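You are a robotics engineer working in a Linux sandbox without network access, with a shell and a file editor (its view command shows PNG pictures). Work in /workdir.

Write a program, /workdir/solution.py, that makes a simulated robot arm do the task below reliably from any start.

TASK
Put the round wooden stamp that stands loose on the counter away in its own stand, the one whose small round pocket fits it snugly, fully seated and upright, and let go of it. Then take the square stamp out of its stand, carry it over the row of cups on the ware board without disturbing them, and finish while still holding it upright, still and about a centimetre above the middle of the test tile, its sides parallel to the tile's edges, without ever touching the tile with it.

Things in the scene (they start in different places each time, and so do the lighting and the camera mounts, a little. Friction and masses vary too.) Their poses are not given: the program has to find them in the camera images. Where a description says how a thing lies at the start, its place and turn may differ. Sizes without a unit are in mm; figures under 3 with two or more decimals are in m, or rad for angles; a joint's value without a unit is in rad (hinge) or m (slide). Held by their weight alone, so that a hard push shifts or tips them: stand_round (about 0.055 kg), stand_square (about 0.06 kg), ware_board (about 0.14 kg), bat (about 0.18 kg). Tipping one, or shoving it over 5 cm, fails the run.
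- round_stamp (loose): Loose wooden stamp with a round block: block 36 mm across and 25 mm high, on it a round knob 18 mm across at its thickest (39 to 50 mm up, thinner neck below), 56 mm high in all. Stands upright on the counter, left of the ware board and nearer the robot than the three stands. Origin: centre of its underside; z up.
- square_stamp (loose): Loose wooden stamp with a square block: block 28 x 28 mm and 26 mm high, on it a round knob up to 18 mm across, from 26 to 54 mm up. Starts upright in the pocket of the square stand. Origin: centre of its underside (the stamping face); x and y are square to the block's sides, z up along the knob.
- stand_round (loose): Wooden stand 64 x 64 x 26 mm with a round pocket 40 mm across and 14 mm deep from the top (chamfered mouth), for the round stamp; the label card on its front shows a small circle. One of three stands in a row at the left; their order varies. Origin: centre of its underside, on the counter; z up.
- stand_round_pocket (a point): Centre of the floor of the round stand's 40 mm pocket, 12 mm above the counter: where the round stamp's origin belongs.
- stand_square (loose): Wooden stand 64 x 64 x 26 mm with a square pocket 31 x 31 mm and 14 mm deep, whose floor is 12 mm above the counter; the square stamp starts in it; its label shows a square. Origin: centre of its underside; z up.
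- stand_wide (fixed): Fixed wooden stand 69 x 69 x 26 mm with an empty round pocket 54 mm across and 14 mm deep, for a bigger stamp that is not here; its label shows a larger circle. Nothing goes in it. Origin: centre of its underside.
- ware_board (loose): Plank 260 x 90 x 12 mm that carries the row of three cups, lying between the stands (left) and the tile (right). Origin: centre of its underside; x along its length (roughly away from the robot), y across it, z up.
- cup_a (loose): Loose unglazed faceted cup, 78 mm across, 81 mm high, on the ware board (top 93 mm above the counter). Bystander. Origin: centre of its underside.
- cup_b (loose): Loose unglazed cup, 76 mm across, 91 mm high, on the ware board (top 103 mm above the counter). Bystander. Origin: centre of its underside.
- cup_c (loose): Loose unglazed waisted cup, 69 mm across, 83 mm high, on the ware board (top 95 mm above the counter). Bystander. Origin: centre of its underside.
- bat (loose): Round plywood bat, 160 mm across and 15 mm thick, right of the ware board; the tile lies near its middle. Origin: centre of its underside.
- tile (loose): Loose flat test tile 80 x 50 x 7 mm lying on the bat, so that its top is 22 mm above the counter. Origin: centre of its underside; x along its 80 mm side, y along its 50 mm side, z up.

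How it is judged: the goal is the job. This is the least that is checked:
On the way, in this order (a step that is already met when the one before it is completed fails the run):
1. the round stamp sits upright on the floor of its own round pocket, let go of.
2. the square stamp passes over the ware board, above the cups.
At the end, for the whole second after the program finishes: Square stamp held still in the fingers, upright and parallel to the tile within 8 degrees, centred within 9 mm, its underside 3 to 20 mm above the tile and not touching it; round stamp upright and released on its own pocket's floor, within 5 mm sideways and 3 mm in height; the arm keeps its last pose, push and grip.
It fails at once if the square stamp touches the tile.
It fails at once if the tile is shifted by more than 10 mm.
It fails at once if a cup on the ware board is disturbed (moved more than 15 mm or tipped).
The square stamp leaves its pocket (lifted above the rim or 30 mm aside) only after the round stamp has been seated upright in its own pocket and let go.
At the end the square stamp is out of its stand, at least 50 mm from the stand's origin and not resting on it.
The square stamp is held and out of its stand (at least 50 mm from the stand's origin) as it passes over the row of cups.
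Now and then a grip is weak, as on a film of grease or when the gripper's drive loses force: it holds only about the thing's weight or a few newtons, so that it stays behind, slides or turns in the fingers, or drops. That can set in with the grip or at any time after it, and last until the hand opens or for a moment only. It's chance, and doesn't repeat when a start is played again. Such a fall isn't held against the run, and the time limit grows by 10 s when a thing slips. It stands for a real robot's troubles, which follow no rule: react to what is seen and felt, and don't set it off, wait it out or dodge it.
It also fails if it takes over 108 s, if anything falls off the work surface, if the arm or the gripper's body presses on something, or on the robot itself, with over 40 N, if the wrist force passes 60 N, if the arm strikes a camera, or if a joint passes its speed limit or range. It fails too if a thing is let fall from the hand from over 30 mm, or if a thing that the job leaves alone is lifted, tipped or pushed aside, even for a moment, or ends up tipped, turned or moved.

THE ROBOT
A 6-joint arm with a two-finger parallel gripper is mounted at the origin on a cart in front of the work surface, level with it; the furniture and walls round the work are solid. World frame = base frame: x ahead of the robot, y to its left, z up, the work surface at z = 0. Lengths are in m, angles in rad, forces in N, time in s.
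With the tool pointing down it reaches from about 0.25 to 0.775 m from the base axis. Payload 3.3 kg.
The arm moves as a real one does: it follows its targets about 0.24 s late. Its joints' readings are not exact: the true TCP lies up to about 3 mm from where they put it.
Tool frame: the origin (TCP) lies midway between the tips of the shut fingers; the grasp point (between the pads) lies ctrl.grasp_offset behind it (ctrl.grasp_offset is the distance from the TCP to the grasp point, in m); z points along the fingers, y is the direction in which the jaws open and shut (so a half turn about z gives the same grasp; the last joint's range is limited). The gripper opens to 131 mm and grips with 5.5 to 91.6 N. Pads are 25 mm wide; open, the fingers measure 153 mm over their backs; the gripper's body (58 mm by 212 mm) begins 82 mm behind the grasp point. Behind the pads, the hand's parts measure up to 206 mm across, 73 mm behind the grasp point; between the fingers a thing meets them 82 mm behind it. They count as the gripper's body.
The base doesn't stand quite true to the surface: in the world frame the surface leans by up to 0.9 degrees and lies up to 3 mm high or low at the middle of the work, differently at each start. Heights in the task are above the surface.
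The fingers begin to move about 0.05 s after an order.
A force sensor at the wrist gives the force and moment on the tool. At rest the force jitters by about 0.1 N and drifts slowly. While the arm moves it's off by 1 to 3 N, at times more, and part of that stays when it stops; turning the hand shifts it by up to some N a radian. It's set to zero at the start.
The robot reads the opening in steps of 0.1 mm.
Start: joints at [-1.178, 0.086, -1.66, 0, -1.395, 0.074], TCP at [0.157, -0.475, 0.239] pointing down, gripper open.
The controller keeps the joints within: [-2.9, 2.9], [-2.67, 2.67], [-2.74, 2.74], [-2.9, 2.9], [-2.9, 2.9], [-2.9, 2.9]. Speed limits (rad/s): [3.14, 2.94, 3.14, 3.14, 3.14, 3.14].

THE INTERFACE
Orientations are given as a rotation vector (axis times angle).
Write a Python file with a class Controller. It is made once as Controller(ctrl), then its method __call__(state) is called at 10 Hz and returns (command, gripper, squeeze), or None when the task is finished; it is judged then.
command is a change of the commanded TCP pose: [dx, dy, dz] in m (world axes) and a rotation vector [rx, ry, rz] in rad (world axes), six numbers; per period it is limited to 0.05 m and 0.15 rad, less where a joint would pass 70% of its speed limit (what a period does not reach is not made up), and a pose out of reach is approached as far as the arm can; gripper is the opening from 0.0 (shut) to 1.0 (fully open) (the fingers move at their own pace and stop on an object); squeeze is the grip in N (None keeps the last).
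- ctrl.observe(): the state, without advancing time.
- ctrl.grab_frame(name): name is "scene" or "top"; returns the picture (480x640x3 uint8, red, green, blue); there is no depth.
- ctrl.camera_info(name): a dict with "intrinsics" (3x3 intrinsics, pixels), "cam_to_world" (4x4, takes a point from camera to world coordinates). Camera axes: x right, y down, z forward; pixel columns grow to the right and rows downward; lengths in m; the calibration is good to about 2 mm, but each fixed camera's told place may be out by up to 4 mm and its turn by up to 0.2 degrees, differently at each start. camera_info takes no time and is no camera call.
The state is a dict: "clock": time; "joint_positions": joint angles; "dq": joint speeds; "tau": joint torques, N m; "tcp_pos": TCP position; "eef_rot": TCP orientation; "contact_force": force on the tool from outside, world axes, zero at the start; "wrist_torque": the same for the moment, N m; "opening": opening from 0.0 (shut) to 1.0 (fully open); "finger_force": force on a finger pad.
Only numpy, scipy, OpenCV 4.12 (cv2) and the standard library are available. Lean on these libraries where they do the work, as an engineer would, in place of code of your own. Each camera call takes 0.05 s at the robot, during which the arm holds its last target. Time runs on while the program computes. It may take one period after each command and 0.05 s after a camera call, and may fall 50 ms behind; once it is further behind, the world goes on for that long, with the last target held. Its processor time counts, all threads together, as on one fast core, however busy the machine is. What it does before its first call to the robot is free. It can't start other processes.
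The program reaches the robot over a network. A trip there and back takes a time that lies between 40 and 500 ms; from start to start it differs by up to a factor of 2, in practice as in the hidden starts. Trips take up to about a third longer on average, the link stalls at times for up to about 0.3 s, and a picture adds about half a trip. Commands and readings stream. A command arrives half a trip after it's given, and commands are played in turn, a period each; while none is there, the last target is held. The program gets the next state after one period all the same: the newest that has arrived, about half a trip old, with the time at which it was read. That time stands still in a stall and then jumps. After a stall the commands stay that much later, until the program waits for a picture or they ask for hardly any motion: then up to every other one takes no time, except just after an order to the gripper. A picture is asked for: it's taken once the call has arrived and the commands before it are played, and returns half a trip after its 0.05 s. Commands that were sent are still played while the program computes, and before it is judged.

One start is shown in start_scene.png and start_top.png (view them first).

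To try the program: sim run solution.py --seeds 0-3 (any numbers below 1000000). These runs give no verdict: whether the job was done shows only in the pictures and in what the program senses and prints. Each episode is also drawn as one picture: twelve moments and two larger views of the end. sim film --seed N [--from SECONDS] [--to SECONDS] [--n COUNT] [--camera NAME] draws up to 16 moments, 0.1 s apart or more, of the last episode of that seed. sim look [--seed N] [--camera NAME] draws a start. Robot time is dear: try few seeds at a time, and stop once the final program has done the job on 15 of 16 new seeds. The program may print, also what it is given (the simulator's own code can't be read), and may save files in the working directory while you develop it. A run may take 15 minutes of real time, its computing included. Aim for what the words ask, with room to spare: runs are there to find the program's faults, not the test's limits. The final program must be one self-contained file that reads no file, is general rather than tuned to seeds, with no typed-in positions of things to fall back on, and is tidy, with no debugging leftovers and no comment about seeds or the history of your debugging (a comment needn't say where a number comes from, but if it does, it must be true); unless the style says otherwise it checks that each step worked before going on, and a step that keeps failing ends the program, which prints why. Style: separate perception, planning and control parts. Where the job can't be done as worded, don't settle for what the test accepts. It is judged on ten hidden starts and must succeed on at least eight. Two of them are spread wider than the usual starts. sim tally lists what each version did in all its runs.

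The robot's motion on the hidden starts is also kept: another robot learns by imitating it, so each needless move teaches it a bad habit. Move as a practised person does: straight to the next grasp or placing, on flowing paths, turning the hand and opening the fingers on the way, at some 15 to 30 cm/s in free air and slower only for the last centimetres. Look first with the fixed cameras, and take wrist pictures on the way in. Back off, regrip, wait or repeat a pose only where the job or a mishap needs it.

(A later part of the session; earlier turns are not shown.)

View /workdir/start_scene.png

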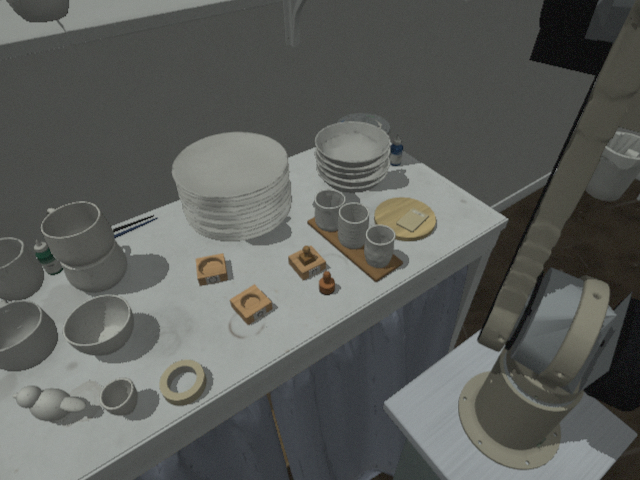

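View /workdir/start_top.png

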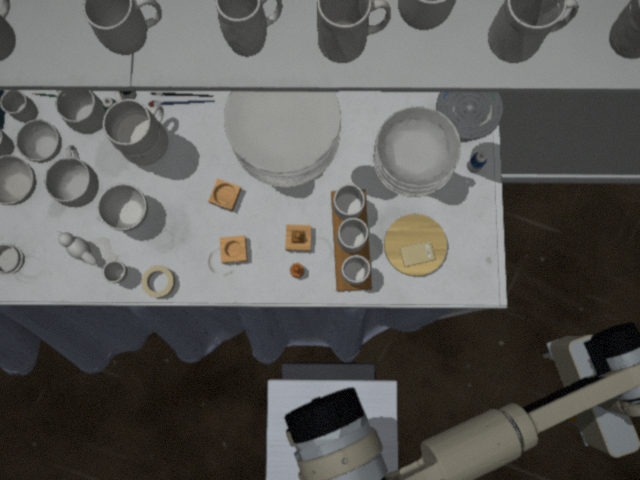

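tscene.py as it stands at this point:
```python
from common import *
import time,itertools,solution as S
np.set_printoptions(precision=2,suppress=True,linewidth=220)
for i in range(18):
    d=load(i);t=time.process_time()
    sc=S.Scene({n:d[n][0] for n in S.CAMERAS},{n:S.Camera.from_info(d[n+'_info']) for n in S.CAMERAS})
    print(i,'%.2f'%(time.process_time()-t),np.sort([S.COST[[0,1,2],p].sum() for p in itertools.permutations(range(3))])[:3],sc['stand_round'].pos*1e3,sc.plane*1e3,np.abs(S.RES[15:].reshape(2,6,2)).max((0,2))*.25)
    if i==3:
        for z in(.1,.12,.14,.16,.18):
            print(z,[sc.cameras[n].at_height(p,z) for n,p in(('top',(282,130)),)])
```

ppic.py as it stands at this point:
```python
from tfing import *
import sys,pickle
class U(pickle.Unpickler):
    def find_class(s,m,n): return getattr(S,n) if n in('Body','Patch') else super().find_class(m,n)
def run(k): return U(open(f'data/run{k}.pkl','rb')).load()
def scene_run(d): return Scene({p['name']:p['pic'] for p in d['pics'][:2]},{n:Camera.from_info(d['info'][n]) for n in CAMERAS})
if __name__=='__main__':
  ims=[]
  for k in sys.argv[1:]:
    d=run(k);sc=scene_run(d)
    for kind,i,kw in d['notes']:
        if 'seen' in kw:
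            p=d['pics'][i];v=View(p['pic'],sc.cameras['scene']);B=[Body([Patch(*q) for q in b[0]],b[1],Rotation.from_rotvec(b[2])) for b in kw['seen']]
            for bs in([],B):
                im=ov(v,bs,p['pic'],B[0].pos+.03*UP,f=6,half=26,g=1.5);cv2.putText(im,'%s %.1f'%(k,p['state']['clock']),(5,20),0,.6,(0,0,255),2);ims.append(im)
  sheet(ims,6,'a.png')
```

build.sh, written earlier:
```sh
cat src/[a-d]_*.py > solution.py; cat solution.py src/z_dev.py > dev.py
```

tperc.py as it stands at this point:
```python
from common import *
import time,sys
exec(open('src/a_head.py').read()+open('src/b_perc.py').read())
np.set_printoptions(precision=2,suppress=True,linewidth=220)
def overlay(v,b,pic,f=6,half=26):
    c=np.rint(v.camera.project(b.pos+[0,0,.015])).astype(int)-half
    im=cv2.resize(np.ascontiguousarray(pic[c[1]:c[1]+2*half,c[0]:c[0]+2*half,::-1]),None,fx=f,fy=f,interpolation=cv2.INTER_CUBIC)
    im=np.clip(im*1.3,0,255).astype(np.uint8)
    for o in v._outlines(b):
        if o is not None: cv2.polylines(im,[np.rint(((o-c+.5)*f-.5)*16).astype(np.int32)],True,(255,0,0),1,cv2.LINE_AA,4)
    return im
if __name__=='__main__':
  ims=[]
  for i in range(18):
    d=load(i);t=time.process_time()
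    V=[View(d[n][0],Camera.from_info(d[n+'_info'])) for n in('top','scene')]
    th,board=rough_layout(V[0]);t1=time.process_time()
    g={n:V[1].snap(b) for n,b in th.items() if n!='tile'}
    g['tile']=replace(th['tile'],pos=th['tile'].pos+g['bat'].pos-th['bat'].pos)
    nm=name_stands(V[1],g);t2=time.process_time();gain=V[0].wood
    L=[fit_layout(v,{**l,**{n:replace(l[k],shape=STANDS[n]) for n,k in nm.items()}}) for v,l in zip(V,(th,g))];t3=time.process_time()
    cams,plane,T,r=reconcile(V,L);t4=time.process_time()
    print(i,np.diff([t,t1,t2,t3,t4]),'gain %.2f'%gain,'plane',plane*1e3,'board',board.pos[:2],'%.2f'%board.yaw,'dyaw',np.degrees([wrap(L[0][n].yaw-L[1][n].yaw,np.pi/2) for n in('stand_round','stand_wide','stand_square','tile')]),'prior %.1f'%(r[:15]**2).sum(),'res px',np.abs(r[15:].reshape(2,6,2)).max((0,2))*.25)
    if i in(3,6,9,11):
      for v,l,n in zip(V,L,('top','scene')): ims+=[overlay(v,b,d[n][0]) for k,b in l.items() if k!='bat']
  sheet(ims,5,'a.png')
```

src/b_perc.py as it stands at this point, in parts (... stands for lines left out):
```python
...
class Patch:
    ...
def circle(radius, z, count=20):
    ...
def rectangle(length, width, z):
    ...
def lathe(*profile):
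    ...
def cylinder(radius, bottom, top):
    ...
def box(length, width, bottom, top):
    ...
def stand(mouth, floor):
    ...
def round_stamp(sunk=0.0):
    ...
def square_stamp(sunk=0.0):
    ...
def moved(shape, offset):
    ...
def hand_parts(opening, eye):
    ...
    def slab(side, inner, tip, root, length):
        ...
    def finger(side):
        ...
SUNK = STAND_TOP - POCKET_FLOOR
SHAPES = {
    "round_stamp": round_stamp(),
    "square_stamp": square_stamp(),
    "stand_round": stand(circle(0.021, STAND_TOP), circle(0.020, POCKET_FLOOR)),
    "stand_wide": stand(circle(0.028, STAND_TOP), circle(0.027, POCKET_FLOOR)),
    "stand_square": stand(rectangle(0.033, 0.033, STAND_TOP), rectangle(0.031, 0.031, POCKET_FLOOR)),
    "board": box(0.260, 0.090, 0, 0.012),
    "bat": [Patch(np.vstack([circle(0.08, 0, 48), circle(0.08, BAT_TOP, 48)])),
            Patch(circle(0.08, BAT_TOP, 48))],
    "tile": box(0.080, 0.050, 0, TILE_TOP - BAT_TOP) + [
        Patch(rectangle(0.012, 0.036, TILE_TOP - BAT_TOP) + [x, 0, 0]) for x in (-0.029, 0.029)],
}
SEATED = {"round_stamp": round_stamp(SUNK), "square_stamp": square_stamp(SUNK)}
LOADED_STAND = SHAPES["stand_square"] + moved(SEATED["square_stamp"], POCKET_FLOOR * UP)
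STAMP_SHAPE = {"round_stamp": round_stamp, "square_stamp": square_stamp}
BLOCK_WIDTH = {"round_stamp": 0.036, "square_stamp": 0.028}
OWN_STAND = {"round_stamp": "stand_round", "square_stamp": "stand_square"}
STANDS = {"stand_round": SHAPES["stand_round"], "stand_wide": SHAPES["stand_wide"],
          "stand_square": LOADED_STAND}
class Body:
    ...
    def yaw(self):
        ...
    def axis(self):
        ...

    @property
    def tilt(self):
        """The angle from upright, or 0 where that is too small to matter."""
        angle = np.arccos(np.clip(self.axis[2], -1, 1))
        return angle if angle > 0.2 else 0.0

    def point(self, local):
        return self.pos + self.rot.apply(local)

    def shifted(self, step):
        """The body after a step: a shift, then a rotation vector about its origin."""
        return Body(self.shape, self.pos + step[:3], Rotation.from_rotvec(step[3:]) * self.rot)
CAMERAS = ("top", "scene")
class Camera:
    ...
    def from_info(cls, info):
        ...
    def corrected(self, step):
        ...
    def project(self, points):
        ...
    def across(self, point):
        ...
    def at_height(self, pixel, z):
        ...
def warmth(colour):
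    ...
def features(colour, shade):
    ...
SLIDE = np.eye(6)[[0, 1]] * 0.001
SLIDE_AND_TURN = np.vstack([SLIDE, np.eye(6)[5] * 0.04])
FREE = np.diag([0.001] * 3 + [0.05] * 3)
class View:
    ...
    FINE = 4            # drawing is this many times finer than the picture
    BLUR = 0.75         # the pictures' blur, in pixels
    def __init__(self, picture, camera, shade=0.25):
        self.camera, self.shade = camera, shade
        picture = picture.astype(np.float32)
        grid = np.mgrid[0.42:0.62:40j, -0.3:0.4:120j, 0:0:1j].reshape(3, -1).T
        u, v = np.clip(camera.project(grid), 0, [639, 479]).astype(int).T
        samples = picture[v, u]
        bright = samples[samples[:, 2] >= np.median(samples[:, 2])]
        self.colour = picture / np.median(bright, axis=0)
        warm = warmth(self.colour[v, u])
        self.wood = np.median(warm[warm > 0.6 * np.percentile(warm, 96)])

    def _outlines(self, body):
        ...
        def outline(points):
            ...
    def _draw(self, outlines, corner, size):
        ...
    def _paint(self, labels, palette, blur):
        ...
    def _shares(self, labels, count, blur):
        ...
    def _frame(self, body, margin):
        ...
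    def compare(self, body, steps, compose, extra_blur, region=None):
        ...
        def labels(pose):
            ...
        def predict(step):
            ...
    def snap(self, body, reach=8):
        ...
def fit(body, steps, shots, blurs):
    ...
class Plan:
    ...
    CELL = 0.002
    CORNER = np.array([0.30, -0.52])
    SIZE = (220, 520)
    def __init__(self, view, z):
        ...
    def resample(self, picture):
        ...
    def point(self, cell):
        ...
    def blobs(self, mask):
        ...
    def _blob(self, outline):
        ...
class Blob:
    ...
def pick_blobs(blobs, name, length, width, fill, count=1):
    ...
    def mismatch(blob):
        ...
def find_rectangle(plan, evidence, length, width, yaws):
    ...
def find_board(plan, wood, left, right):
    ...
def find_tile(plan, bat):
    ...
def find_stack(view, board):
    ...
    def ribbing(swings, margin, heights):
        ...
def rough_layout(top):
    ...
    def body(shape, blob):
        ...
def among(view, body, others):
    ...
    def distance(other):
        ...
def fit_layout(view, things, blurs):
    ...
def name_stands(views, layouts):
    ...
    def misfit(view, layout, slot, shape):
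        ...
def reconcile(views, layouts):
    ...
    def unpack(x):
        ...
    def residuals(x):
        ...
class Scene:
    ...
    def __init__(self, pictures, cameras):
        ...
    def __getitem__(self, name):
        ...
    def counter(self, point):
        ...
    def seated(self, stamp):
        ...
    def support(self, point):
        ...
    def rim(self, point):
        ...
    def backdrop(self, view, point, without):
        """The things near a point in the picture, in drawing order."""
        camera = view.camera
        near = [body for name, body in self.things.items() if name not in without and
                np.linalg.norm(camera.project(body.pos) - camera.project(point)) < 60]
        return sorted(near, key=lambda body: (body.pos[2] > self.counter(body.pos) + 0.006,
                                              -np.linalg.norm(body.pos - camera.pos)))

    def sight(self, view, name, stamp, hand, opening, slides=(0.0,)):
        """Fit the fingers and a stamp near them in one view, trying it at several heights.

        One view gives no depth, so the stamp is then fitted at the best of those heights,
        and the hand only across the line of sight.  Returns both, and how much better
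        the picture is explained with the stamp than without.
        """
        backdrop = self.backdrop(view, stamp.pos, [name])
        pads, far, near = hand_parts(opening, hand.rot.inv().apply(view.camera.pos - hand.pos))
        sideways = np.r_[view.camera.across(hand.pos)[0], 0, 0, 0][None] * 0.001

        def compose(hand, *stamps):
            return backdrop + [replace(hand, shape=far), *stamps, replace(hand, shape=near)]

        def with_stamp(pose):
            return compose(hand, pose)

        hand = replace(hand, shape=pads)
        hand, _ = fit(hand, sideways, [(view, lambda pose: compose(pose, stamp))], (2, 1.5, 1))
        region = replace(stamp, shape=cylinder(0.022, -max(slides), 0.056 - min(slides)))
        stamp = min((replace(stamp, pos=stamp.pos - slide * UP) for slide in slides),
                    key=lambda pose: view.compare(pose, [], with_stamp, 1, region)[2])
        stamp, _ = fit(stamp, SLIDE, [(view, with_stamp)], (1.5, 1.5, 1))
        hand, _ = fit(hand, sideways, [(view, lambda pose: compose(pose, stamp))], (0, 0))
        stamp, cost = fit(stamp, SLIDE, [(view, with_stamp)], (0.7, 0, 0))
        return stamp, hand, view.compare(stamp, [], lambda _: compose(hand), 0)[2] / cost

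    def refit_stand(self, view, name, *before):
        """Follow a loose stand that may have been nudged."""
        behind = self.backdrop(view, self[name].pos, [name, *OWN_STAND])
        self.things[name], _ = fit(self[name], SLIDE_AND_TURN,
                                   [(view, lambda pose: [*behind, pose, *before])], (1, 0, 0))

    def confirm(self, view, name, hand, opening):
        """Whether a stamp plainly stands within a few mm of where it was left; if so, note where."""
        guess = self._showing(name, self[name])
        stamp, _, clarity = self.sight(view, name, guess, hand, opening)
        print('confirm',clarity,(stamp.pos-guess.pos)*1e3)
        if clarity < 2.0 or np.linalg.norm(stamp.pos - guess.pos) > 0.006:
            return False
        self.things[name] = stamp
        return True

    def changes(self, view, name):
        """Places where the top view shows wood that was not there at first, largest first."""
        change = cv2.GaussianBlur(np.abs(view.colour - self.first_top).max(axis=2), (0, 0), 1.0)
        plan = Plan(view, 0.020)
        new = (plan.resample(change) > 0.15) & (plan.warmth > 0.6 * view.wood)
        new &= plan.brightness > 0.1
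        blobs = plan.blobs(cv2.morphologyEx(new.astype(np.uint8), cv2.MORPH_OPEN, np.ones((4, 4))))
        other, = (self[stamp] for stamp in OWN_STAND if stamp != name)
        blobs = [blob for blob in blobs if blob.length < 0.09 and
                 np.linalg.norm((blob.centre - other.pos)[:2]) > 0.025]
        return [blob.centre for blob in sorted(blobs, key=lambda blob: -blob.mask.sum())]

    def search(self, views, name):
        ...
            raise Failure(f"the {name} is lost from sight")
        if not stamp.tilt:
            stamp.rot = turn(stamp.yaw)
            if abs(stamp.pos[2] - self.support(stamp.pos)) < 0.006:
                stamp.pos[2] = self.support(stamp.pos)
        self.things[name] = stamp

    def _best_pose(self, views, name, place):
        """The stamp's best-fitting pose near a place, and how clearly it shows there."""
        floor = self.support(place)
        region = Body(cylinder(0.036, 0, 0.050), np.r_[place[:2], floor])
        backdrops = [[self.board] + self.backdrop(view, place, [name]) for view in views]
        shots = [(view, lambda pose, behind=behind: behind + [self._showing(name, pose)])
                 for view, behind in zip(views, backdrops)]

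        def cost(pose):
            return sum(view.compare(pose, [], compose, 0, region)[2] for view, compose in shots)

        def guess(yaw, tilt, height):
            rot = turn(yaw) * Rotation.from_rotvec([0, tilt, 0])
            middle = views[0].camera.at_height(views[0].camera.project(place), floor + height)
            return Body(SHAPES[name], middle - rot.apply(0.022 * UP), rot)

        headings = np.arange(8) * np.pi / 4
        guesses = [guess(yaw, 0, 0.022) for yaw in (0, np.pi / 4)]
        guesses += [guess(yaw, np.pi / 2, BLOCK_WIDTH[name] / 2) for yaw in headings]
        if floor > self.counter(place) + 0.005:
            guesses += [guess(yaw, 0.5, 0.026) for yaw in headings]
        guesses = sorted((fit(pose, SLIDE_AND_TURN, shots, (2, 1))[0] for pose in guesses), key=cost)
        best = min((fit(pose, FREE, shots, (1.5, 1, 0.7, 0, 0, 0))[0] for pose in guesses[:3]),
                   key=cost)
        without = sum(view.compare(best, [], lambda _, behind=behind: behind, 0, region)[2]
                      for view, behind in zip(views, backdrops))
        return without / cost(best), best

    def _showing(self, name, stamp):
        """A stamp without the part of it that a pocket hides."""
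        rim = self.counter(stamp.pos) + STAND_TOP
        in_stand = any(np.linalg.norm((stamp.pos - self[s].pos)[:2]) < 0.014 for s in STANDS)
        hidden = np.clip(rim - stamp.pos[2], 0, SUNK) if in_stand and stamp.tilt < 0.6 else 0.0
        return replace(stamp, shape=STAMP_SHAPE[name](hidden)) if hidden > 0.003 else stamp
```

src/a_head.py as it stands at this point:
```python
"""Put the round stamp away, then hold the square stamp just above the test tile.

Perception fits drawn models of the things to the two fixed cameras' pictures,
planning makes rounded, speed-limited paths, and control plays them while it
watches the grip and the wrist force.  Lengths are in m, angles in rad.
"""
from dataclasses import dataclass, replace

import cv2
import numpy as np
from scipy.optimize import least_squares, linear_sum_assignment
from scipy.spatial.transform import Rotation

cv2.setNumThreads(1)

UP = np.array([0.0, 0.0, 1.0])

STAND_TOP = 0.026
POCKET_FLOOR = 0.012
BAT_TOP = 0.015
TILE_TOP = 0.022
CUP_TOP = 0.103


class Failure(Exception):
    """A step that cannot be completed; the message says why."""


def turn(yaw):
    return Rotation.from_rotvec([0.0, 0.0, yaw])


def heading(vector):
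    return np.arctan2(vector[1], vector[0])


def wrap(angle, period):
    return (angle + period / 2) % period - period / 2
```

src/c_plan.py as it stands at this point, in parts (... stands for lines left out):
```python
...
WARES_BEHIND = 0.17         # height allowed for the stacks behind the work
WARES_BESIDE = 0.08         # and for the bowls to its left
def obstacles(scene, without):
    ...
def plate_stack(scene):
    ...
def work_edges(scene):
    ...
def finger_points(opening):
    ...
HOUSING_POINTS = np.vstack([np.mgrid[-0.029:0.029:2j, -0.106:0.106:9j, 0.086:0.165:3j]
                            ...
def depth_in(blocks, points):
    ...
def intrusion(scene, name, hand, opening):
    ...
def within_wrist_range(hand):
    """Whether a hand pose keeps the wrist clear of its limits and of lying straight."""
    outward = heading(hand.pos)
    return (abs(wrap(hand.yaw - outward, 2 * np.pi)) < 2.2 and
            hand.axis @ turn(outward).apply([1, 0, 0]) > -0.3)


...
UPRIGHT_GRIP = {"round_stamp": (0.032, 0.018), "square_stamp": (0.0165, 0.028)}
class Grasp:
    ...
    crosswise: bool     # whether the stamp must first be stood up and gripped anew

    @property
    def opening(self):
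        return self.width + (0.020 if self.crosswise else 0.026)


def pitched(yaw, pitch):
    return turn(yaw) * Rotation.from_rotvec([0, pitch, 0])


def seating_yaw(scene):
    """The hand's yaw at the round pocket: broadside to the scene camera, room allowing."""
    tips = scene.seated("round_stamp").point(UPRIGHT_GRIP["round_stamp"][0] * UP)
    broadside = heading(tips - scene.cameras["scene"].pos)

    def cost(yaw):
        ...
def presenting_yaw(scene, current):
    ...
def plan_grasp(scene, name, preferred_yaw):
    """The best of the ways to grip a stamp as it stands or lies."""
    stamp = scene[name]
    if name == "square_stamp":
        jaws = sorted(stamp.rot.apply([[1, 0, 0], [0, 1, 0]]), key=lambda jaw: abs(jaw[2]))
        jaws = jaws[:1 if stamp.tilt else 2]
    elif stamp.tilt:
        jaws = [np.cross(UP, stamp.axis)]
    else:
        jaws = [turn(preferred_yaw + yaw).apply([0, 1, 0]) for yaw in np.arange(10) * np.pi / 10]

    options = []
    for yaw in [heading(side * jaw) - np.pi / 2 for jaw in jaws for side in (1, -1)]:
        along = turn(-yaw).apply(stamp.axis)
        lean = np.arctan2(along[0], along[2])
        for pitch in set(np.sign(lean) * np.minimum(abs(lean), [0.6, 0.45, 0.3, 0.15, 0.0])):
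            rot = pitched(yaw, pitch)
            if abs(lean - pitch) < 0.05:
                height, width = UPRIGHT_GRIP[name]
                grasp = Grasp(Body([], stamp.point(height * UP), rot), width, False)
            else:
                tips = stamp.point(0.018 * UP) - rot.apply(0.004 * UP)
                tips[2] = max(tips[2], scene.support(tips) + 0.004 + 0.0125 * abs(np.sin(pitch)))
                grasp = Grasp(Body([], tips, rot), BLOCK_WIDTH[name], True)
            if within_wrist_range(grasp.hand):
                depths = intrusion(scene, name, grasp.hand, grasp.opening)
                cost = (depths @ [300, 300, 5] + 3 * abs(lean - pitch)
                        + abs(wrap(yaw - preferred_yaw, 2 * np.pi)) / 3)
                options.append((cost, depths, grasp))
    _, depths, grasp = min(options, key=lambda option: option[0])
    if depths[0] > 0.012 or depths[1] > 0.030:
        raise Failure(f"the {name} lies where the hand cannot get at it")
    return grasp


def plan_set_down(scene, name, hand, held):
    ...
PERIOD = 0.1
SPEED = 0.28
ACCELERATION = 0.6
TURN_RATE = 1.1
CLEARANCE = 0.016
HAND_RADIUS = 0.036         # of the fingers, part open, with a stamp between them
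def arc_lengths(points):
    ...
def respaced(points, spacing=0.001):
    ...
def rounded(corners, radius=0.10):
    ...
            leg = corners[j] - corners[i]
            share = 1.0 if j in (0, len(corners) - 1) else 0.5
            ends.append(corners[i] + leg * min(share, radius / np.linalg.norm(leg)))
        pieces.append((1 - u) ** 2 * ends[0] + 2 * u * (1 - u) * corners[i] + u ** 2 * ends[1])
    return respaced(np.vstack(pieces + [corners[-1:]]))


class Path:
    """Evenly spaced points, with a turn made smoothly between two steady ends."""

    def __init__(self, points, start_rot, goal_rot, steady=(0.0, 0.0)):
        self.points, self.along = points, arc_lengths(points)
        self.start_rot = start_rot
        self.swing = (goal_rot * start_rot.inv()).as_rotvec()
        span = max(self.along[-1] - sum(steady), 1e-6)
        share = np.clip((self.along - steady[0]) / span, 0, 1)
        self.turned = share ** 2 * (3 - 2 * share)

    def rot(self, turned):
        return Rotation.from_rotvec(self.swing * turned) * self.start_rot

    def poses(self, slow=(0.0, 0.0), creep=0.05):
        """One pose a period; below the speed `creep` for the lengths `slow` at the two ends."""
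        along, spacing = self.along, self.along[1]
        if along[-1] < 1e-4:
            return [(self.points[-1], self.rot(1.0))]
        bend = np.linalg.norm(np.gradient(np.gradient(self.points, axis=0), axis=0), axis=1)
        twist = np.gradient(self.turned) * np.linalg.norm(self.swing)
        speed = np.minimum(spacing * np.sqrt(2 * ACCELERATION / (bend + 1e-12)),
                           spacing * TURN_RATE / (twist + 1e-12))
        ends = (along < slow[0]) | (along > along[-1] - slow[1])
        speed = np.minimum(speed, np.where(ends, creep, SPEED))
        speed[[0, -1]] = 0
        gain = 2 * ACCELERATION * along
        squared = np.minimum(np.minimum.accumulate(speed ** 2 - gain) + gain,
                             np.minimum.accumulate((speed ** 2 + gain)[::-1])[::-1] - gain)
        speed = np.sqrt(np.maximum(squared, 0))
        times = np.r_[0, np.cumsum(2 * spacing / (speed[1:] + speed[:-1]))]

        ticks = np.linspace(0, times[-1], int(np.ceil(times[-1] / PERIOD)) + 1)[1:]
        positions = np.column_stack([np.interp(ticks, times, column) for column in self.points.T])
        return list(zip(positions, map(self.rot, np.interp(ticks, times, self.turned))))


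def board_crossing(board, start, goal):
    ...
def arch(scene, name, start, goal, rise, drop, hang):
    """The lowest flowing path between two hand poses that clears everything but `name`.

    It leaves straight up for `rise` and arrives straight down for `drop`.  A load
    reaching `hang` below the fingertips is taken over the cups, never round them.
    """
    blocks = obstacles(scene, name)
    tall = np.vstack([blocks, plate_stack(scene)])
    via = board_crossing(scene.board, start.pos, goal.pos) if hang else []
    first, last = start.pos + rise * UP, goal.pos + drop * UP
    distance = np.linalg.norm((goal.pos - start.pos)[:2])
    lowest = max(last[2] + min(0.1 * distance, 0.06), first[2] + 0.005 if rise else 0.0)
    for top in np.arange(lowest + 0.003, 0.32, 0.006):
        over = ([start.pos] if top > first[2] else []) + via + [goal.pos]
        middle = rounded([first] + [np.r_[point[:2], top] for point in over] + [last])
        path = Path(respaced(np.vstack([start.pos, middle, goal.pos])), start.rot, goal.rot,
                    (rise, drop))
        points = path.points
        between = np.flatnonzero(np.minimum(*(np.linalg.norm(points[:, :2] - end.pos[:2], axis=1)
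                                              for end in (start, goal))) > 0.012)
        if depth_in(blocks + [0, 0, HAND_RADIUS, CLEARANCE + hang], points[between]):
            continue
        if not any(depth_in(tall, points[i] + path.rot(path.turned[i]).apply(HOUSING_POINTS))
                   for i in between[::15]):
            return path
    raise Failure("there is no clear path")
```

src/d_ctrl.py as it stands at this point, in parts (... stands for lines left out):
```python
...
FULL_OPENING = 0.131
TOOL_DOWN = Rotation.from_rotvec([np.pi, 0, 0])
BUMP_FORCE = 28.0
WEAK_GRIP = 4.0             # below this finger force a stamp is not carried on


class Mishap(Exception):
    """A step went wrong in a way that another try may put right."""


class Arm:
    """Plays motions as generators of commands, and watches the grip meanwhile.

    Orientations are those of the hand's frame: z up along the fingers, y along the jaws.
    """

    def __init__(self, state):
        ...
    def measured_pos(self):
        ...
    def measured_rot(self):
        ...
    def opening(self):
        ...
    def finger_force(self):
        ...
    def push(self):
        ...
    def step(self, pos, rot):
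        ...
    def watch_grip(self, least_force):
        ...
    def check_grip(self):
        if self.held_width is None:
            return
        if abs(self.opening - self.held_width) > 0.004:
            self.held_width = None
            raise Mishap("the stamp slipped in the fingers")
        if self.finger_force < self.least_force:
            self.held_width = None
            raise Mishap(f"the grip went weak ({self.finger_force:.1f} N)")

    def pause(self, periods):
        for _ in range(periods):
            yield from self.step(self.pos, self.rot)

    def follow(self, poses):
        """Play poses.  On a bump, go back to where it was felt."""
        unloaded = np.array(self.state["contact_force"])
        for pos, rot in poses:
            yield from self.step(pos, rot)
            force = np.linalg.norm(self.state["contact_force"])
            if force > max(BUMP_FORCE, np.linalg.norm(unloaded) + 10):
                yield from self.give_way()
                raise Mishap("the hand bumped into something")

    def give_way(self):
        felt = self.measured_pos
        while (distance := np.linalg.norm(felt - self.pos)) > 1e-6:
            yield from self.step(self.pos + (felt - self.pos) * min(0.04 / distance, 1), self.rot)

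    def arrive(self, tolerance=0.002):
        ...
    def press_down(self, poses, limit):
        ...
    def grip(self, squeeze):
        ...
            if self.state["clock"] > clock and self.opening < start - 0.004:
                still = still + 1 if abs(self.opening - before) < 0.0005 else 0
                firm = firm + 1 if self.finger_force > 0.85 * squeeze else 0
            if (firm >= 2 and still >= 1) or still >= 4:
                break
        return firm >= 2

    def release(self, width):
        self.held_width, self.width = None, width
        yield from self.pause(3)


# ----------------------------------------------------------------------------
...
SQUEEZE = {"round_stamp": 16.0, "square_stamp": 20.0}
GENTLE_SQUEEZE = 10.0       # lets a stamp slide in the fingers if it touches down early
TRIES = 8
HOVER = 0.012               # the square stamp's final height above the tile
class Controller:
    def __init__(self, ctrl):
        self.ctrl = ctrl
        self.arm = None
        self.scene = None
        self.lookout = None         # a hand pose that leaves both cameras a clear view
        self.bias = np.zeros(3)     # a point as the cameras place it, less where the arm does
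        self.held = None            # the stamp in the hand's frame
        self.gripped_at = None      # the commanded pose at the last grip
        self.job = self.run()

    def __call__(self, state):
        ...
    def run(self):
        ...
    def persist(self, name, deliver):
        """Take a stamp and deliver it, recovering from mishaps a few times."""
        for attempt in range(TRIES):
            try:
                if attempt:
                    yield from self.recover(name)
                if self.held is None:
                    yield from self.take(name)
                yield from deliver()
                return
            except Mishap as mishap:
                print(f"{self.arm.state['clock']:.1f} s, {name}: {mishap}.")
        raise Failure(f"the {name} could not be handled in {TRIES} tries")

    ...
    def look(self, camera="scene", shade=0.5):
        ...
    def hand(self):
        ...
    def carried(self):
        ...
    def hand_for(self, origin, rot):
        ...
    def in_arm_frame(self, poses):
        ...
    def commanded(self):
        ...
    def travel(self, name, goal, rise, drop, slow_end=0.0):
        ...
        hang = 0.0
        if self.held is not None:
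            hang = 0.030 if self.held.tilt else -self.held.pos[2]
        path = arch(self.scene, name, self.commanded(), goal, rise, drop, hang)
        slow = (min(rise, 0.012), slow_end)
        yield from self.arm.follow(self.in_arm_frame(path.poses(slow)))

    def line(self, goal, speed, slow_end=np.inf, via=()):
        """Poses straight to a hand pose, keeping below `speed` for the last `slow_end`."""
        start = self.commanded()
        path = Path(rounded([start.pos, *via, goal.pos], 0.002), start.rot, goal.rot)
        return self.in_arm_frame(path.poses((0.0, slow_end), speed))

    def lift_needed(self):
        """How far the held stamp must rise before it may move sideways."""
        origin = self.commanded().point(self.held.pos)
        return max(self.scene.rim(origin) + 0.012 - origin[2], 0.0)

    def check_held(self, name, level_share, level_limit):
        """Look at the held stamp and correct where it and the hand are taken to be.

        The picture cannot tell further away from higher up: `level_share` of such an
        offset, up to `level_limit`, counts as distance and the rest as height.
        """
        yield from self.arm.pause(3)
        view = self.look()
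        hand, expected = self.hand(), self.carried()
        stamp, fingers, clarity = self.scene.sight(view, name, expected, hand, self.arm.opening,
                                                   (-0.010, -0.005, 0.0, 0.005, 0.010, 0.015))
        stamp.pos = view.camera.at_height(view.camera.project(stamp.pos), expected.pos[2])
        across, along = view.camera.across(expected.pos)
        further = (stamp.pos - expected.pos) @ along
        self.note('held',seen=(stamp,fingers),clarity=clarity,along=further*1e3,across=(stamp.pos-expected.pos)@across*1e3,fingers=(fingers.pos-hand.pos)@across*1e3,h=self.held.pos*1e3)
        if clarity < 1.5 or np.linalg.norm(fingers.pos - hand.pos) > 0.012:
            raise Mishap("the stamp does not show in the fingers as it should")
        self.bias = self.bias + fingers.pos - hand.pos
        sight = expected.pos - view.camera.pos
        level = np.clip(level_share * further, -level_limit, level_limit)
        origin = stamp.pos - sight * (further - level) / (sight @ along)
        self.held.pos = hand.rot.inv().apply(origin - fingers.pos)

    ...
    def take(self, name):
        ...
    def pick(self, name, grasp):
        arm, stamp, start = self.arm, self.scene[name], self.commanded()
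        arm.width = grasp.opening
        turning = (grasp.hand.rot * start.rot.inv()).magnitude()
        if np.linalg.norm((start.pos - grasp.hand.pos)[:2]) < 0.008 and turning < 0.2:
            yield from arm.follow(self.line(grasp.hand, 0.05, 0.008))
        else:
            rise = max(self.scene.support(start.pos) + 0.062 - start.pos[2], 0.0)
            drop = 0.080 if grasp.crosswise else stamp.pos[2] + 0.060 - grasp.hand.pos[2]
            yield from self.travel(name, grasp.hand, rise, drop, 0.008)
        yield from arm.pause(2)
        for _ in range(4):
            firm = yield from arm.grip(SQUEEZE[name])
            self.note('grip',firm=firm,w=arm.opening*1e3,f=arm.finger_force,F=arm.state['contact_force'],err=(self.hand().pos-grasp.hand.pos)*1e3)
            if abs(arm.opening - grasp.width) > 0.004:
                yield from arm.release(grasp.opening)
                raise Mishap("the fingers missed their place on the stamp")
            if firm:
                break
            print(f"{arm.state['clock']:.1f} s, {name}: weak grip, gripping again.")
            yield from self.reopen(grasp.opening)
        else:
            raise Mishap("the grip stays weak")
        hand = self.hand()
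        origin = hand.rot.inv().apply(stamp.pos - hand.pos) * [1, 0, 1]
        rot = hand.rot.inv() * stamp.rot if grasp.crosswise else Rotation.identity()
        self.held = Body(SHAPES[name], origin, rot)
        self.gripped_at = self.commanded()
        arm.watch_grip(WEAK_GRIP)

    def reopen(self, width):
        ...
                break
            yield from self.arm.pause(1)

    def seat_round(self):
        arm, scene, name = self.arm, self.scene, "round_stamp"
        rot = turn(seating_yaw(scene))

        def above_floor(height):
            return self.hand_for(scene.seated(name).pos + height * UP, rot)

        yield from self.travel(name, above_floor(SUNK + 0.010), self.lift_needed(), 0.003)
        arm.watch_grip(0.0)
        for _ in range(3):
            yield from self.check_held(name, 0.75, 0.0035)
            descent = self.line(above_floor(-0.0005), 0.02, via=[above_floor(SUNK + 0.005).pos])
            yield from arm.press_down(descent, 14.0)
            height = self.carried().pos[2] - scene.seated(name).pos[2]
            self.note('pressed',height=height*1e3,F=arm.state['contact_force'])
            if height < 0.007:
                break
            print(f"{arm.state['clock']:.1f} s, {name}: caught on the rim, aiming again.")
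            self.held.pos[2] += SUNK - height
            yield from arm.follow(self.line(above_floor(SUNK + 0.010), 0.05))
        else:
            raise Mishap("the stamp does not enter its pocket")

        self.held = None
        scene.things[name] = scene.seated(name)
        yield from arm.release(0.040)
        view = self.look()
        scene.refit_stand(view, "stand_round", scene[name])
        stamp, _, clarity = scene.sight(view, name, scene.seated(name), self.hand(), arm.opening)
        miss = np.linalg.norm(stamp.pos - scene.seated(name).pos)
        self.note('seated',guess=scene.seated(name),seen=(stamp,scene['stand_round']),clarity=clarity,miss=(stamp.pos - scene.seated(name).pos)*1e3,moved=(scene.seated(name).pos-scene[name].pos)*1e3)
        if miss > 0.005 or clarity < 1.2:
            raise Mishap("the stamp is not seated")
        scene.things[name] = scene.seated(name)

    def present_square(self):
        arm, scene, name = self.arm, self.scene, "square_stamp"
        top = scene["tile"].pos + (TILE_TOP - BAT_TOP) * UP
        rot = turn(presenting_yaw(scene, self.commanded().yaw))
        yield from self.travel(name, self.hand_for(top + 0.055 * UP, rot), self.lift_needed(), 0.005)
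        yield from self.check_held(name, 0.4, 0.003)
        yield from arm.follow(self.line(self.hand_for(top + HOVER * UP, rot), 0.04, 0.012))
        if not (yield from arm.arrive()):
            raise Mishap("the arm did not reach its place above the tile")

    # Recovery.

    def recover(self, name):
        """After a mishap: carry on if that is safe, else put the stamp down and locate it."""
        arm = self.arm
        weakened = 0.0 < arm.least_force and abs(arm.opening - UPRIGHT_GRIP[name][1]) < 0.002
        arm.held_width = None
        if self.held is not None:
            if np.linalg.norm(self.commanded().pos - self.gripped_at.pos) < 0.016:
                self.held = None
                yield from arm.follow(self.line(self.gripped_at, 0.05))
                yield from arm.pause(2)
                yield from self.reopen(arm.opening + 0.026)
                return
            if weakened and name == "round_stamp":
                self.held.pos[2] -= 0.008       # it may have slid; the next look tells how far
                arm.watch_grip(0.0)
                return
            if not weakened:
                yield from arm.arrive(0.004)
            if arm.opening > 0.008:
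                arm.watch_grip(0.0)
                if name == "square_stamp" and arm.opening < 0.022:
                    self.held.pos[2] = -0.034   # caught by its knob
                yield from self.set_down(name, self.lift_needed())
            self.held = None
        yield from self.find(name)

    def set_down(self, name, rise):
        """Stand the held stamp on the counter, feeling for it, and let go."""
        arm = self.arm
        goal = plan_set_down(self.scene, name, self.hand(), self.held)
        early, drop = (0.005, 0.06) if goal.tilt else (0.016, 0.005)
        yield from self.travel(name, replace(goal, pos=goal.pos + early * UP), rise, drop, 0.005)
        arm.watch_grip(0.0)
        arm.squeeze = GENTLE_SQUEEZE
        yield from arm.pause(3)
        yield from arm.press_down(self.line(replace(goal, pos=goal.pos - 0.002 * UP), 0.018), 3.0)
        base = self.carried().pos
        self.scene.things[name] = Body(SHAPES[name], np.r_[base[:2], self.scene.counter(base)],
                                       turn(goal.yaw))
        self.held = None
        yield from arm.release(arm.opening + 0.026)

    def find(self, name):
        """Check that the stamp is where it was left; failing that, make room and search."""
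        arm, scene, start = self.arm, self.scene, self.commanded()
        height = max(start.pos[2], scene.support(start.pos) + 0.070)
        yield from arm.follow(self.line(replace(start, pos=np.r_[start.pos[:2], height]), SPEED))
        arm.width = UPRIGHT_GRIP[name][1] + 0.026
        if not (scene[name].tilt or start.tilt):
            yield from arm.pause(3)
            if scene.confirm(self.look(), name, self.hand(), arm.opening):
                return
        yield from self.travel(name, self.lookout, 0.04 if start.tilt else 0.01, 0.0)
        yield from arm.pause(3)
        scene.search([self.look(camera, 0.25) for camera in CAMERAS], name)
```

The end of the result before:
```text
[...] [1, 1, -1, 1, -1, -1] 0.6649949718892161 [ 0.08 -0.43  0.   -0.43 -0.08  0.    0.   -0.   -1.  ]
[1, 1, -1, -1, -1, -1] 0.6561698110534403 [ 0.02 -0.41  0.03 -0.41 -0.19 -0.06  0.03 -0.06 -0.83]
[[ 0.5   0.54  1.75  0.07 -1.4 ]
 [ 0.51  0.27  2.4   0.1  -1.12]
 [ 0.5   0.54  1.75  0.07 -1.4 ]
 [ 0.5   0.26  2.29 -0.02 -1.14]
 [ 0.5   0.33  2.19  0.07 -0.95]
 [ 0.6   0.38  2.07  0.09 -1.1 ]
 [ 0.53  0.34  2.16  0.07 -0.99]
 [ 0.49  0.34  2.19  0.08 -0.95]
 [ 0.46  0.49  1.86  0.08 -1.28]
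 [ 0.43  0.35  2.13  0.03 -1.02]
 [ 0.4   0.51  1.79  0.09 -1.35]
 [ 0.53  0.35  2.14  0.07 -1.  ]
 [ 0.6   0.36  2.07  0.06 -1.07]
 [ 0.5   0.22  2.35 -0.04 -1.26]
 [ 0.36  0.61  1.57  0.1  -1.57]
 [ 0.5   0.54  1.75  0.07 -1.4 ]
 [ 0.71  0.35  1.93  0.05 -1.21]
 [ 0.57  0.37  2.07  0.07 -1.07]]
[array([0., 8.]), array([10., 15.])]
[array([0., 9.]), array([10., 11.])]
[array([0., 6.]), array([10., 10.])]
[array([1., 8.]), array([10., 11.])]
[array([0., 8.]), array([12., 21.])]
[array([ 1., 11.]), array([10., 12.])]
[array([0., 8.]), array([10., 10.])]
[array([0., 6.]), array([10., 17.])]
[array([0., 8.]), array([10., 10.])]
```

```bash
cd /workdir; python3 - <<'E'
s=open('src/b_perc.py').read()
s=s.replace('''        picture = picture.astype(np.float32)
''','''        picture = np.maximum(picture - np.percentile(picture[::4, ::4], 0.3), 0).astype(np.float32)
''')
s=s.replace('''    def point(self, local):''','''    @property
    def pitch(self):
        """The lean about the body's own y axis."""
        return -np.arcsin(np.clip(self.rot.apply([1, 0, 0])[2], -1, 1))

    def point(self, local):''')
a=s.index("    def sight(");b=s.index("    def refit_stand")
s=s[:a]+'''    def _with_hand(self, view, name, point, hand, opening):
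        """A function that lists the things near a point, a hand, and any stamp in its fingers."""
        backdrop = self.backdrop(view, point, [name])
        _, far, near = hand_parts(opening, hand.rot.inv().apply(view.camera.pos - hand.pos))
        return lambda hand, *stamps: (backdrop + [replace(hand, shape=far), *stamps,
                                                  replace(hand, shape=near)])

    def sight(self, view, name, stamp, hand, opening, slides):
        """Fit the fingers and the stamp between them in one view, trying several heights.

        One view gives no depth, so the stamp is then fitted at the best of those heights,
        and the hand only across the line of sight.  Returns both, and how much better
        the picture is explained with the stamp than without.
        """
        compose = self._with_hand(view, name, stamp.pos, hand, opening)
        sideways = np.r_[view.camera.across(hand.pos)[0], 0, 0, 0][None] * 0.001

        def with_stamp(pose):
            return compose(hand, pose)

        def with_hand(pose):
            return compose(pose, stamp)

        hand = replace(hand, shape=hand_parts(opening, UP)[0])
        hand, _ = fit(hand, sideways, [(view, with_hand)], (2, 1.5, 1))
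        region = replace(stamp, shape=cylinder(0.022, -max(slides), 0.056 - min(slides)))
        stamp = min((replace(stamp, pos=stamp.pos - slide * UP) for slide in slides),
                    key=lambda pose: view.compare(pose, [], with_stamp, 1, region)[2])
        stamp, _ = fit(stamp, SLIDE, [(view, with_stamp)], (1.5, 1.5, 1))
        hand, _ = fit(hand, sideways, [(view, with_hand)], (0, 0))
        stamp, cost = fit(stamp, SLIDE, [(view, with_stamp)], (0.7, 0, 0))
        return stamp, hand, view.compare(stamp, [], lambda _: compose(hand), 0)[2] / cost

    def turn_in_fingers(self, view, name, stamp, hand, opening):
        """The angle by which a held stamp has plainly turned about the jaws' axis, else 0."""
        compose = self._with_hand(view, name, stamp.pos, hand, opening)
        shot = (view, lambda pose: compose(hand, pose))
        pivot = stamp.point(0.021 * UP)
        region = Body(cylinder(0.030, -0.028, 0.035), pivot)

        def cost(angle):
            spin = Rotation.from_rotvec(hand.rot.apply([0, angle, 0]))
            pose = Body(stamp.shape, pivot + spin.apply(stamp.pos - pivot), spin * stamp.rot)
            pose, _ = fit(pose, SLIDE, [shot], (0.7, 0) if angle else ())
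            return view.compare(pose, [], shot[1], 0, region)[2]

        costs = {angle: cost(angle) for angle in (0.0, -0.4, 0.4, -0.9, 0.9, -1.5, 1.5)}
        print('turn',np.array(list(costs.values()))/costs[0.0])
        best = min(costs, key=costs.get)
        return best if costs[best] < 0.85 * costs[0.0] else 0.0

'''+s[b:]
a=s.index("    def confirm(");b=s.index("    def changes")
s=s[:a]+'''    def confirm(self, view, name, hand, opening):
        """Whether one view plainly shows a stamp standing about where it was left."""
        place = self[name].point(0.022 * UP)
        compose = self._with_hand(view, name, place, hand, opening)
        trial = Trial(self, name, place, [(view, lambda *stamps: compose(hand, *stamps))])
        standing = trial.settled(trial.standing(self[name].yaw), (2, 1.5, 1, 0, 0))[0]
        fallen = trial.settled(trial.fallen(), (2, 1))[0]
        fallen, = trial.settled([fallen], (0.7, 0))
        cost = trial.cost(standing)
        print('confirm',trial.cost(fallen)/cost,trial.cost()/cost,(standing.pos-self[name].pos)*1e3,np.degrees(standing.yaw-self[name].yaw))
        if (trial.cost(fallen) < 1.15 * cost or trial.cost() < 1.3 * cost or
                np.linalg.norm(standing.pos - self[name].pos) > 0.015):
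            return False
        self.things[name] = standing
        return True

'''+s[b:]
a=s.index("    def _best_pose(")
s=s[:a]+'''    def _best_pose(self, views, name, place):
        """How clearly the stamp shows near a place, and its best-fitting pose there."""
        def composer(view):
            backdrop = [self.board] + self.backdrop(view, place, [name])
            return lambda *stamps: backdrop + list(stamps)

        trial = Trial(self, name, place, [(view, composer(view)) for view in views])
        likely = trial.settled(trial.standing(0.0) + trial.fallen(), (2, 1))[:3]
        best = trial.settled(likely, (1.5, 1, 0.7, 0, 0, 0), FREE)[0]
        return trial.cost() / trial.cost(best), best


class Trial:
    """Compares ways in which a stamp could rest near a place, all on the same pixels."""

    def __init__(self, scene, name, place, shots):
        self.scene, self.name, self.place = scene, name, place
        self.floor = scene.support(place)
        self.region = Body(cylinder(0.036, 0, 0.052), np.r_[place[:2], self.floor])
        self.shots = [(view, lambda *stamps, compose=compose: compose(*map(self._showing, stamps)))
                      for view, compose in shots]

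    def _showing(self, stamp):
        """The stamp without the part of it that a pocket hides."""
        in_pocket = any(np.linalg.norm((stamp.pos - self.scene[name].pos)[:2]) < 0.014
                        for name in STANDS)
        hidden = min(self.scene.rim(stamp.pos) - stamp.pos[2], SUNK)
        if in_pocket and stamp.tilt < 0.6 and hidden > 0.003:
            return replace(stamp, shape=STAMP_SHAPE[self.name](hidden))
        return stamp

    def _guess(self, yaw, tilt, height):
        rot = pitched(yaw, tilt)
        middle = np.r_[self.place[:2], self.floor + height]
        return Body(SHAPES[self.name], middle - rot.apply(0.022 * UP), rot)

    def standing(self, yaw):
        return [self._guess(yaw + extra, 0, 0.022) for extra in (0, np.pi / 4)]

    def fallen(self):
        """On its side, or where there is a stand, also leaning on that."""
        yaws = np.arange(8) * np.pi / 4
        poses = [self._guess(yaw, np.pi / 2, BLOCK_WIDTH[self.name] / 2) for yaw in yaws]
        if self.scene.rim(self.place) > self.scene.counter(self.place) + TILE_TOP:
            poses += [self._guess(yaw, 0.5, 0.026) for yaw in yaws]
        return poses

    def cost(self, *stamps):
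        """The misfit with a stamp at a pose, or with none."""
        return sum(view.compare(self.region, [], lambda _: compose(*stamps), 0)[2]
                   for view, compose in self.shots)

    def settled(self, poses, blurs, steps=SLIDE_AND_TURN):
        """The poses after fitting, best first."""
        return sorted((fit(pose, steps, self.shots, blurs)[0] for pose in poses), key=self.cost)


'''
open('src/b_perc.py','w').write(s)

s=open('src/a_head.py').read()
s=s.replace('''def heading(''','''def pitched(yaw, pitch):
    return Rotation.from_euler("ZY", [yaw, pitch])


def heading(''')
open('src/a_head.py','w').write(s)

s=open('src/c_plan.py').read()
s=s.replace('''def pitched(yaw, pitch):
    return turn(yaw) * Rotation.from_rotvec([0, pitch, 0])


''','').replace("2 * np.pi)) < 2.2 and","2 * np.pi)) < 2.0 and")
a=s.index("class Path:");b=s.index("    def poses(")
s=s[:a]+'''class Path:
    """Evenly spaced points between two hand poses, turning smoothly between two steady ends.

    Yaw and pitch change separately, so that the last joint never goes round past its stop.
    """

    def __init__(self, points, start, goal, steady=(0.0, 0.0)):
        self.points, self.along = points, arc_lengths(points)
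        self.angles = np.array([start.yaw, start.pitch])
        self.swing = np.array([goal.yaw, goal.pitch]) - self.angles
        span = max(self.along[-1] - sum(steady), 1e-6)
        share = np.clip((self.along - steady[0]) / span, 0, 1)
        self.turned = share ** 2 * (3 - 2 * share)

    def rot(self, turned):
        return pitched(*(self.angles + self.swing * turned))

'''+s[b:]
s=s.replace('''goal.pos])), start.rot, goal.rot,
                    (rise, drop))''','''goal.pos])), start, goal, (rise, drop))''')
open('src/c_plan.py','w').write(s)

s=open('src/d_ctrl.py').read()
s=s.replace("0.002), start.rot, goal.rot)","0.002), start, goal)")
s=s.replace('''        self.gripped_at = None ''','''        self.may_have_slid = False  # whether its height in the fingers is in doubt
        self.gripped_at = None ''')
s=s.replace('''        offset, up to `level_limit`, counts as distance and the rest as height.
''','''        offset, up to 3.5 mm, counts as distance and the rest as height.
''').replace("level_share, level_limit):","level_share):").replace("0.75, 0.0035)","0.75)").replace("0.4, 0.003)","0.4)")
s=s.replace("        level = np.clip(level_share * further, -level_limit, level_limit)","        level = 0.0 if self.may_have_slid else np.clip(level_share * further, -0.0035, 0.0035)")
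s=s.replace('''        stamp.pos = view.camera.at_height''','''        if name == "square_stamp":
            angle = self.scene.turn_in_fingers(view, name, stamp, fingers, self.arm.opening)
            if angle:
                self.held.rot = pitched(0.0, angle)
                self.held.pos = (self.held.pos + 0.021 * UP) - self.held.rot.apply(0.021 * UP)
                raise Mishap("the stamp has turned in the fingers")
        stamp.pos = view.camera.at_height''')
s=s.replace("if clarity < 1.5 or","if clarity < 1.15 or").replace("miss > 0.005 or clarity < 1.2","miss > 0.005 or clarity < 1.08")
s=s.replace('''        self.gripped_at = self.commanded()
''','''        self.gripped_at, self.may_have_slid = self.commanded(), False
''')
a=s.index("        def above_floor");b=s.index("        self.held = None\n        scene.things[name] = scene.seated")
s=s[:a]+'''        def above_floor(height):
            return self.hand_for(scene.seated(name).pos + height * UP, rot)

        def above_rim():
            # A little beyond the pocket: drawing in on the way down keeps the elbow turning
            # one way, and the hand strays by some 2 mm whenever that joint reverses.
            hand = above_floor(SUNK + 0.013)
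            return replace(hand, pos=hand.pos + turn(heading(hand.pos)).apply([0.002, 0, 0]))

        yield from self.travel(name, above_rim(), self.lift_needed(), 0.006)
        arm.watch_grip(0.0)
        arm.squeeze = GENTLE_SQUEEZE
        for _ in range(2):
            yield from self.check_held(name, 0.75)
            descent = self.line(above_floor(-0.0005), 0.022, via=[above_floor(SUNK + 0.005).pos])
            yield from arm.press_down(descent, 14.0)
            height = self.carried().pos[2] - scene.seated(name).pos[2]
            self.note('pressed',height=height*1e3,F=arm.state['contact_force'])
            if height < 0.007:
                break
            print(f"{arm.state['clock']:.1f} s, {name}: caught on the rim.")
            self.may_have_slid = True
            yield from arm.follow(self.line(above_rim(), 0.05), guarded=False)
        else:
            raise Mishap("the stamp does not enter its pocket")

'''+s[b:]
s=s.replace('''self.hand(), arm.opening)
        miss =''','''self.hand(), arm.opening,
                                        (-0.014, -0.007, 0.0))
        miss =''')
a=s.index("    def follow(");b=s.index("    def give_way")
s=s[:a]+'''    def follow(self, poses, guarded=True):
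        """Play poses.  On a bump, go back to where it was felt."""
        limit = max(BUMP_FORCE, np.linalg.norm(self.state["contact_force"]) + 15)
        for pos, rot in poses:
            yield from self.step(pos, rot)
            if guarded and np.linalg.norm(self.state["contact_force"]) > limit:
                yield from self.give_way()
                raise Mishap("the hand bumped into something")

'''+s[b:]
s=s.replace('''    def release(self''','''    def fingers_rest(self):
        """Wait until the fingers have stopped moving."""
        for _ in range(10):
            before = self.opening
            yield from self.pause(2)
            if abs(self.opening - before) < 0.0005:
                break

    def release(self''')
a=s.index("    def recover(");b=s.index("    def set_down")
s=s[:a]+'''    def recover(self, name, mishap):
        """After a mishap: carry on if that is safe, else put the stamp down and locate it."""
        arm = self.arm
        arm.held_width = None
        weak = isinstance(mishap, WeakGrip)
        if self.held is not None:
            if weak and np.linalg.norm(self.commanded().pos - self.gripped_at.pos) < 0.016:
                self.held = None
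                yield from arm.follow(self.line(self.gripped_at, 0.05))
                yield from arm.pause(2)
                yield from self.reopen(arm.opening + 0.026)
                return
            if weak and name == "round_stamp" and not self.held.tilt:
                self.held.pos[2] -= 0.006
                self.may_have_slid = True
                arm.watch_grip(0.0)
                return
            if not weak:
                yield from arm.arrive(0.004)
                yield from arm.fingers_rest()
            if arm.opening > 0.008 and arm.finger_force > 0.1:
                arm.watch_grip(0.0)
                if name == "square_stamp" and arm.opening < 0.022:
                    self.held = Body(SHAPES[name], -0.034 * UP)     # caught by its knob
                yield from self.set_down(name, self.lift_needed())
            self.held = None
        yield from self.find(name)

'''+s[b:]
s=s.replace('''        for attempt in range(TRIES):
            try:
                if attempt:
                    yield from self.recover(name)''','''        last = None
        for _ in range(TRIES):
            try:
                if last:
                    yield from self.recover(name, last)''').replace('''{mishap}.")
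''','''{mishap}.")
                last = mishap
''')
s=s.replace('''class Arm:''','''class WeakGrip(Mishap):
    """The stamp is still between the fingers, but they have lost their force."""


class Arm:''').replace('raise Mishap(f"the grip went weak','raise WeakGrip(f"the grip went weak')
s=s.replace("def line(self","def line(self")
a=s.index("    def find(")
s=s[:a]+'''    def find(self, name):
        """Check that the stamp is where it was left; failing that, make room and search."""
        arm, scene, start = self.arm, self.scene, self.commanded()
        height = max(start.pos[2], scene.support(start.pos) + 0.085)
        above = Body([], np.r_[start.pos[:2], height], start.rot)
        yield from arm.follow(self.line(above, SPEED), guarded=False)
        arm.width = UPRIGHT_GRIP[name][1] + 0.026
        if start.tilt:
            yaw = seating_yaw(scene)
            upright = Body([], above.pos + 0.02 * UP, turn(yaw + wrap(start.yaw - yaw, np.pi / 2)))
            yield from arm.follow(self.line(upright, SPEED))
        if not scene[name].tilt:
            yield from arm.pause(3)
            if scene.confirm(self.look(), name, self.hand(), arm.opening):
                return
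        yield from self.travel(name, self.lookout, 0.005, 0.0)
        yield from arm.pause(3)
        scene.search([self.look(camera, 0.25) for camera in CAMERAS], name)
'''
open('src/d_ctrl.py','w').write(s)
E
sh build.sh; OMP_NUM_THREADS=1 python3 tscene.py | grep -v array; cat > theld.py <<'E'
from ppic import *
import time
for k in sys.argv[1:]:
    d=run(k);sc=scene_run(d)
    for kind,i,kw in d['notes']:
        if kind in('held','seated'):
            p=d['pics'][i];v=View(p['pic'],sc.cameras['scene'],.5);h=hand_of(p['state']);h.pos=h.pos+p['bias'];op=p['state']['opening']*.131
            n='square_stamp' if .022<op<.03 else 'round_stamp'
            g=sc.seated(n) if kind=='seated' else Body(SHAPES[n],h.point(kw['h']/1e3),h.rot)
            t=time.process_time()
            s,f,c=sc.sight(v,n,g,h,op,(-.014,-.007,0) if kind=='seated' else (-.01,-.005,0,.005,.01,.015))
            e=v.camera.at_height(v.camera.project(s.pos),g.pos[2])-g.pos
            print(k,kind,n,'%.2f (was %.2f)'%(c,kw['clarity']),np.array(v.camera.across(g.pos))@e*1e3,kw.get('along'),'dz %.0f'%((s.pos-g.pos)[2]*1e3),end=' ')
            if n=='square_stamp': sc.turn_in_fingers(v,n,s,f,op)
            print('%.2f'%(time.process_time()-t))
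    for p in d['pics'][2:]:
        if p['name']=='scene' and .042<p['state']['opening']*.131 and p['state']['tcp_pos'][0]>.3: pass
E
OMP_NUM_THREADS=1 python3 theld.py 7 8 9 10 11 12 13 14 15
```

```text
0 1.24 [0.24 0.3  0.37] [605.46 252.88   1.6 ] [ 1.58  7.34 -1.21] [0.06 0.12 0.06 0.22 0.1  0.14]
1 0.82 [0.35 0.41 0.44] [419.84 295.18   0.71] [-1.69  2.21  0.76] [0.05 0.18 0.13 0.36 0.04 0.06]
2 0.76 [0.61 0.66 0.72] [510.64 124.72  -1.07] [ 1.35 11.2  -3.15] [0.07 0.2  0.02 0.1  0.03 0.12]
3 0.83 [0.23 0.3  0.38] [448.07 316.63  -0.17] [ 3.34  0.96 -1.97] [0.11 0.05 0.13 0.1  0.16 0.18]
4 1.16 [0.18 0.27 0.3 ] [558.89 161.12  -0.58] [-8.26 -8.92  5.48] [0.04 0.2  0.13 0.11 0.13 0.11]
5 1.33 [0.34 0.44 0.5 ] [598.19 288.58   1.16] [ 0.18  3.66 -0.  ] [0.11 0.1  0.16 0.33 0.06 0.1 ]
6 1.30 [0.26 0.32 0.35] [516.19 258.33   0.73] [-4.67 -0.25  3.21] [0.06 0.17 0.02 0.26 0.09 0.03]
7 0.93 [0.19 0.31 0.36] [560.06 391.     2.75] [-0.24  9.88 -0.97] [0.13 0.14 0.06 0.17 0.03 0.16]
8 1.29 [0.26 0.31 0.4 ] [544.59 278.7   -0.05] [-1.51 -3.99  1.89] [0.05 0.04 0.05 0.08 0.14 0.09]
9 1.02 [0.63 0.71 0.76] [592.54 390.25  -1.65] [-6.86 -3.55  3.8 ] [0.17 0.03 0.08 0.22 0.38 0.22]
10 1.30 [0.16 0.21 0.23] [537.88 375.48   2.31] [-2.62  4.89  1.88] [0.07 0.08 0.11 0.2  0.1  0.03]
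11 1.04 [0.6  0.65 0.7 ] [580.47 269.64  -1.42] [-2.62 -4.56  1.33] [0.17 0.07 0.2  0.05 0.17 0.12]
12 1.15 [0.29 0.39 0.44] [572.96 356.75  -1.34] [ 6.34 -9.64 -1.53] [0.06 0.05 0.04 0.15 0.07 0.08]
13 1.15 [0.23 0.3  0.34] [589.79 357.36  -0.  ] [-1.62 -0.07  0.98] [0.1  0.04 0.07 0.01 0.12 0.14]
14 1.22 [0.21 0.25 0.3 ] [454.21 327.12  -0.34] [ 4.73 -2.17 -1.78] [0.18 0.13 0.06 0.21 0.12 0.16]
15 1.37 [0.28 0.37 0.43] [552.25 206.07   1.71] [-2.04 16.08 -0.48] [0.04 0.02 0.1  0.26 0.22 0.15]
16 1.40 [0.31 0.42 0.45] [608.23 379.33  -0.49] [-1.99 -0.55  0.93] [0.14 0.12 0.04 0.31 0.08 0.12]
17 1.33 [0.32 0.4  0.45] [505.53  53.55   0.36] [-4.86  6.65  2.46] [0.09 0.07 0.06 0.19 0.06 0.07]
7 held round_stamp 4.56 (was 4.81) [-1.55  3.1 ] 3.233082911217369 dz 5 0.16
7 seated round_stamp 3.12 (was 3.16) [0.83 1.28] None dz 0 0.13
7 held square_stamp 3.64 (was 3.76) [0.1  3.29] 3.1588506785681405 dz 5 
Traceback (most recent call last):
  File "/workdir/theld.py", line 14, in <module>
    if n=='square_stamp': sc.turn_in_fingers(v,n,s,f,op)
                          ~~~~~~~~~~~~~~~~~~^^^^^^^^^^^^
  File "/workdir/solution.py", line 699, in turn_in_fingers
    costs = {angle: cost(angle) for angle in (0.0, -0.4, 0.4, -0.9, 0.9, -1.5, 1.5)}
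                    ~~~~^^^^^^^
  File "/workdir/solution.py", line 696, in cost
    pose, _ = fit(pose, SLIDE, [shot], (0.7, 0) if angle else ())
              ~~~^^^^^^^^^^^^^^^^^^^^^^^^^^^^^^^^^^^^^^^^^^^^^^^^
  File "/workdir/solution.py", line 373, in fit
    return body, np.mean(costs)
                         ^^^^^
UnboundLocalError: cannot access local variable 'costs' where it is not associated with a value
```

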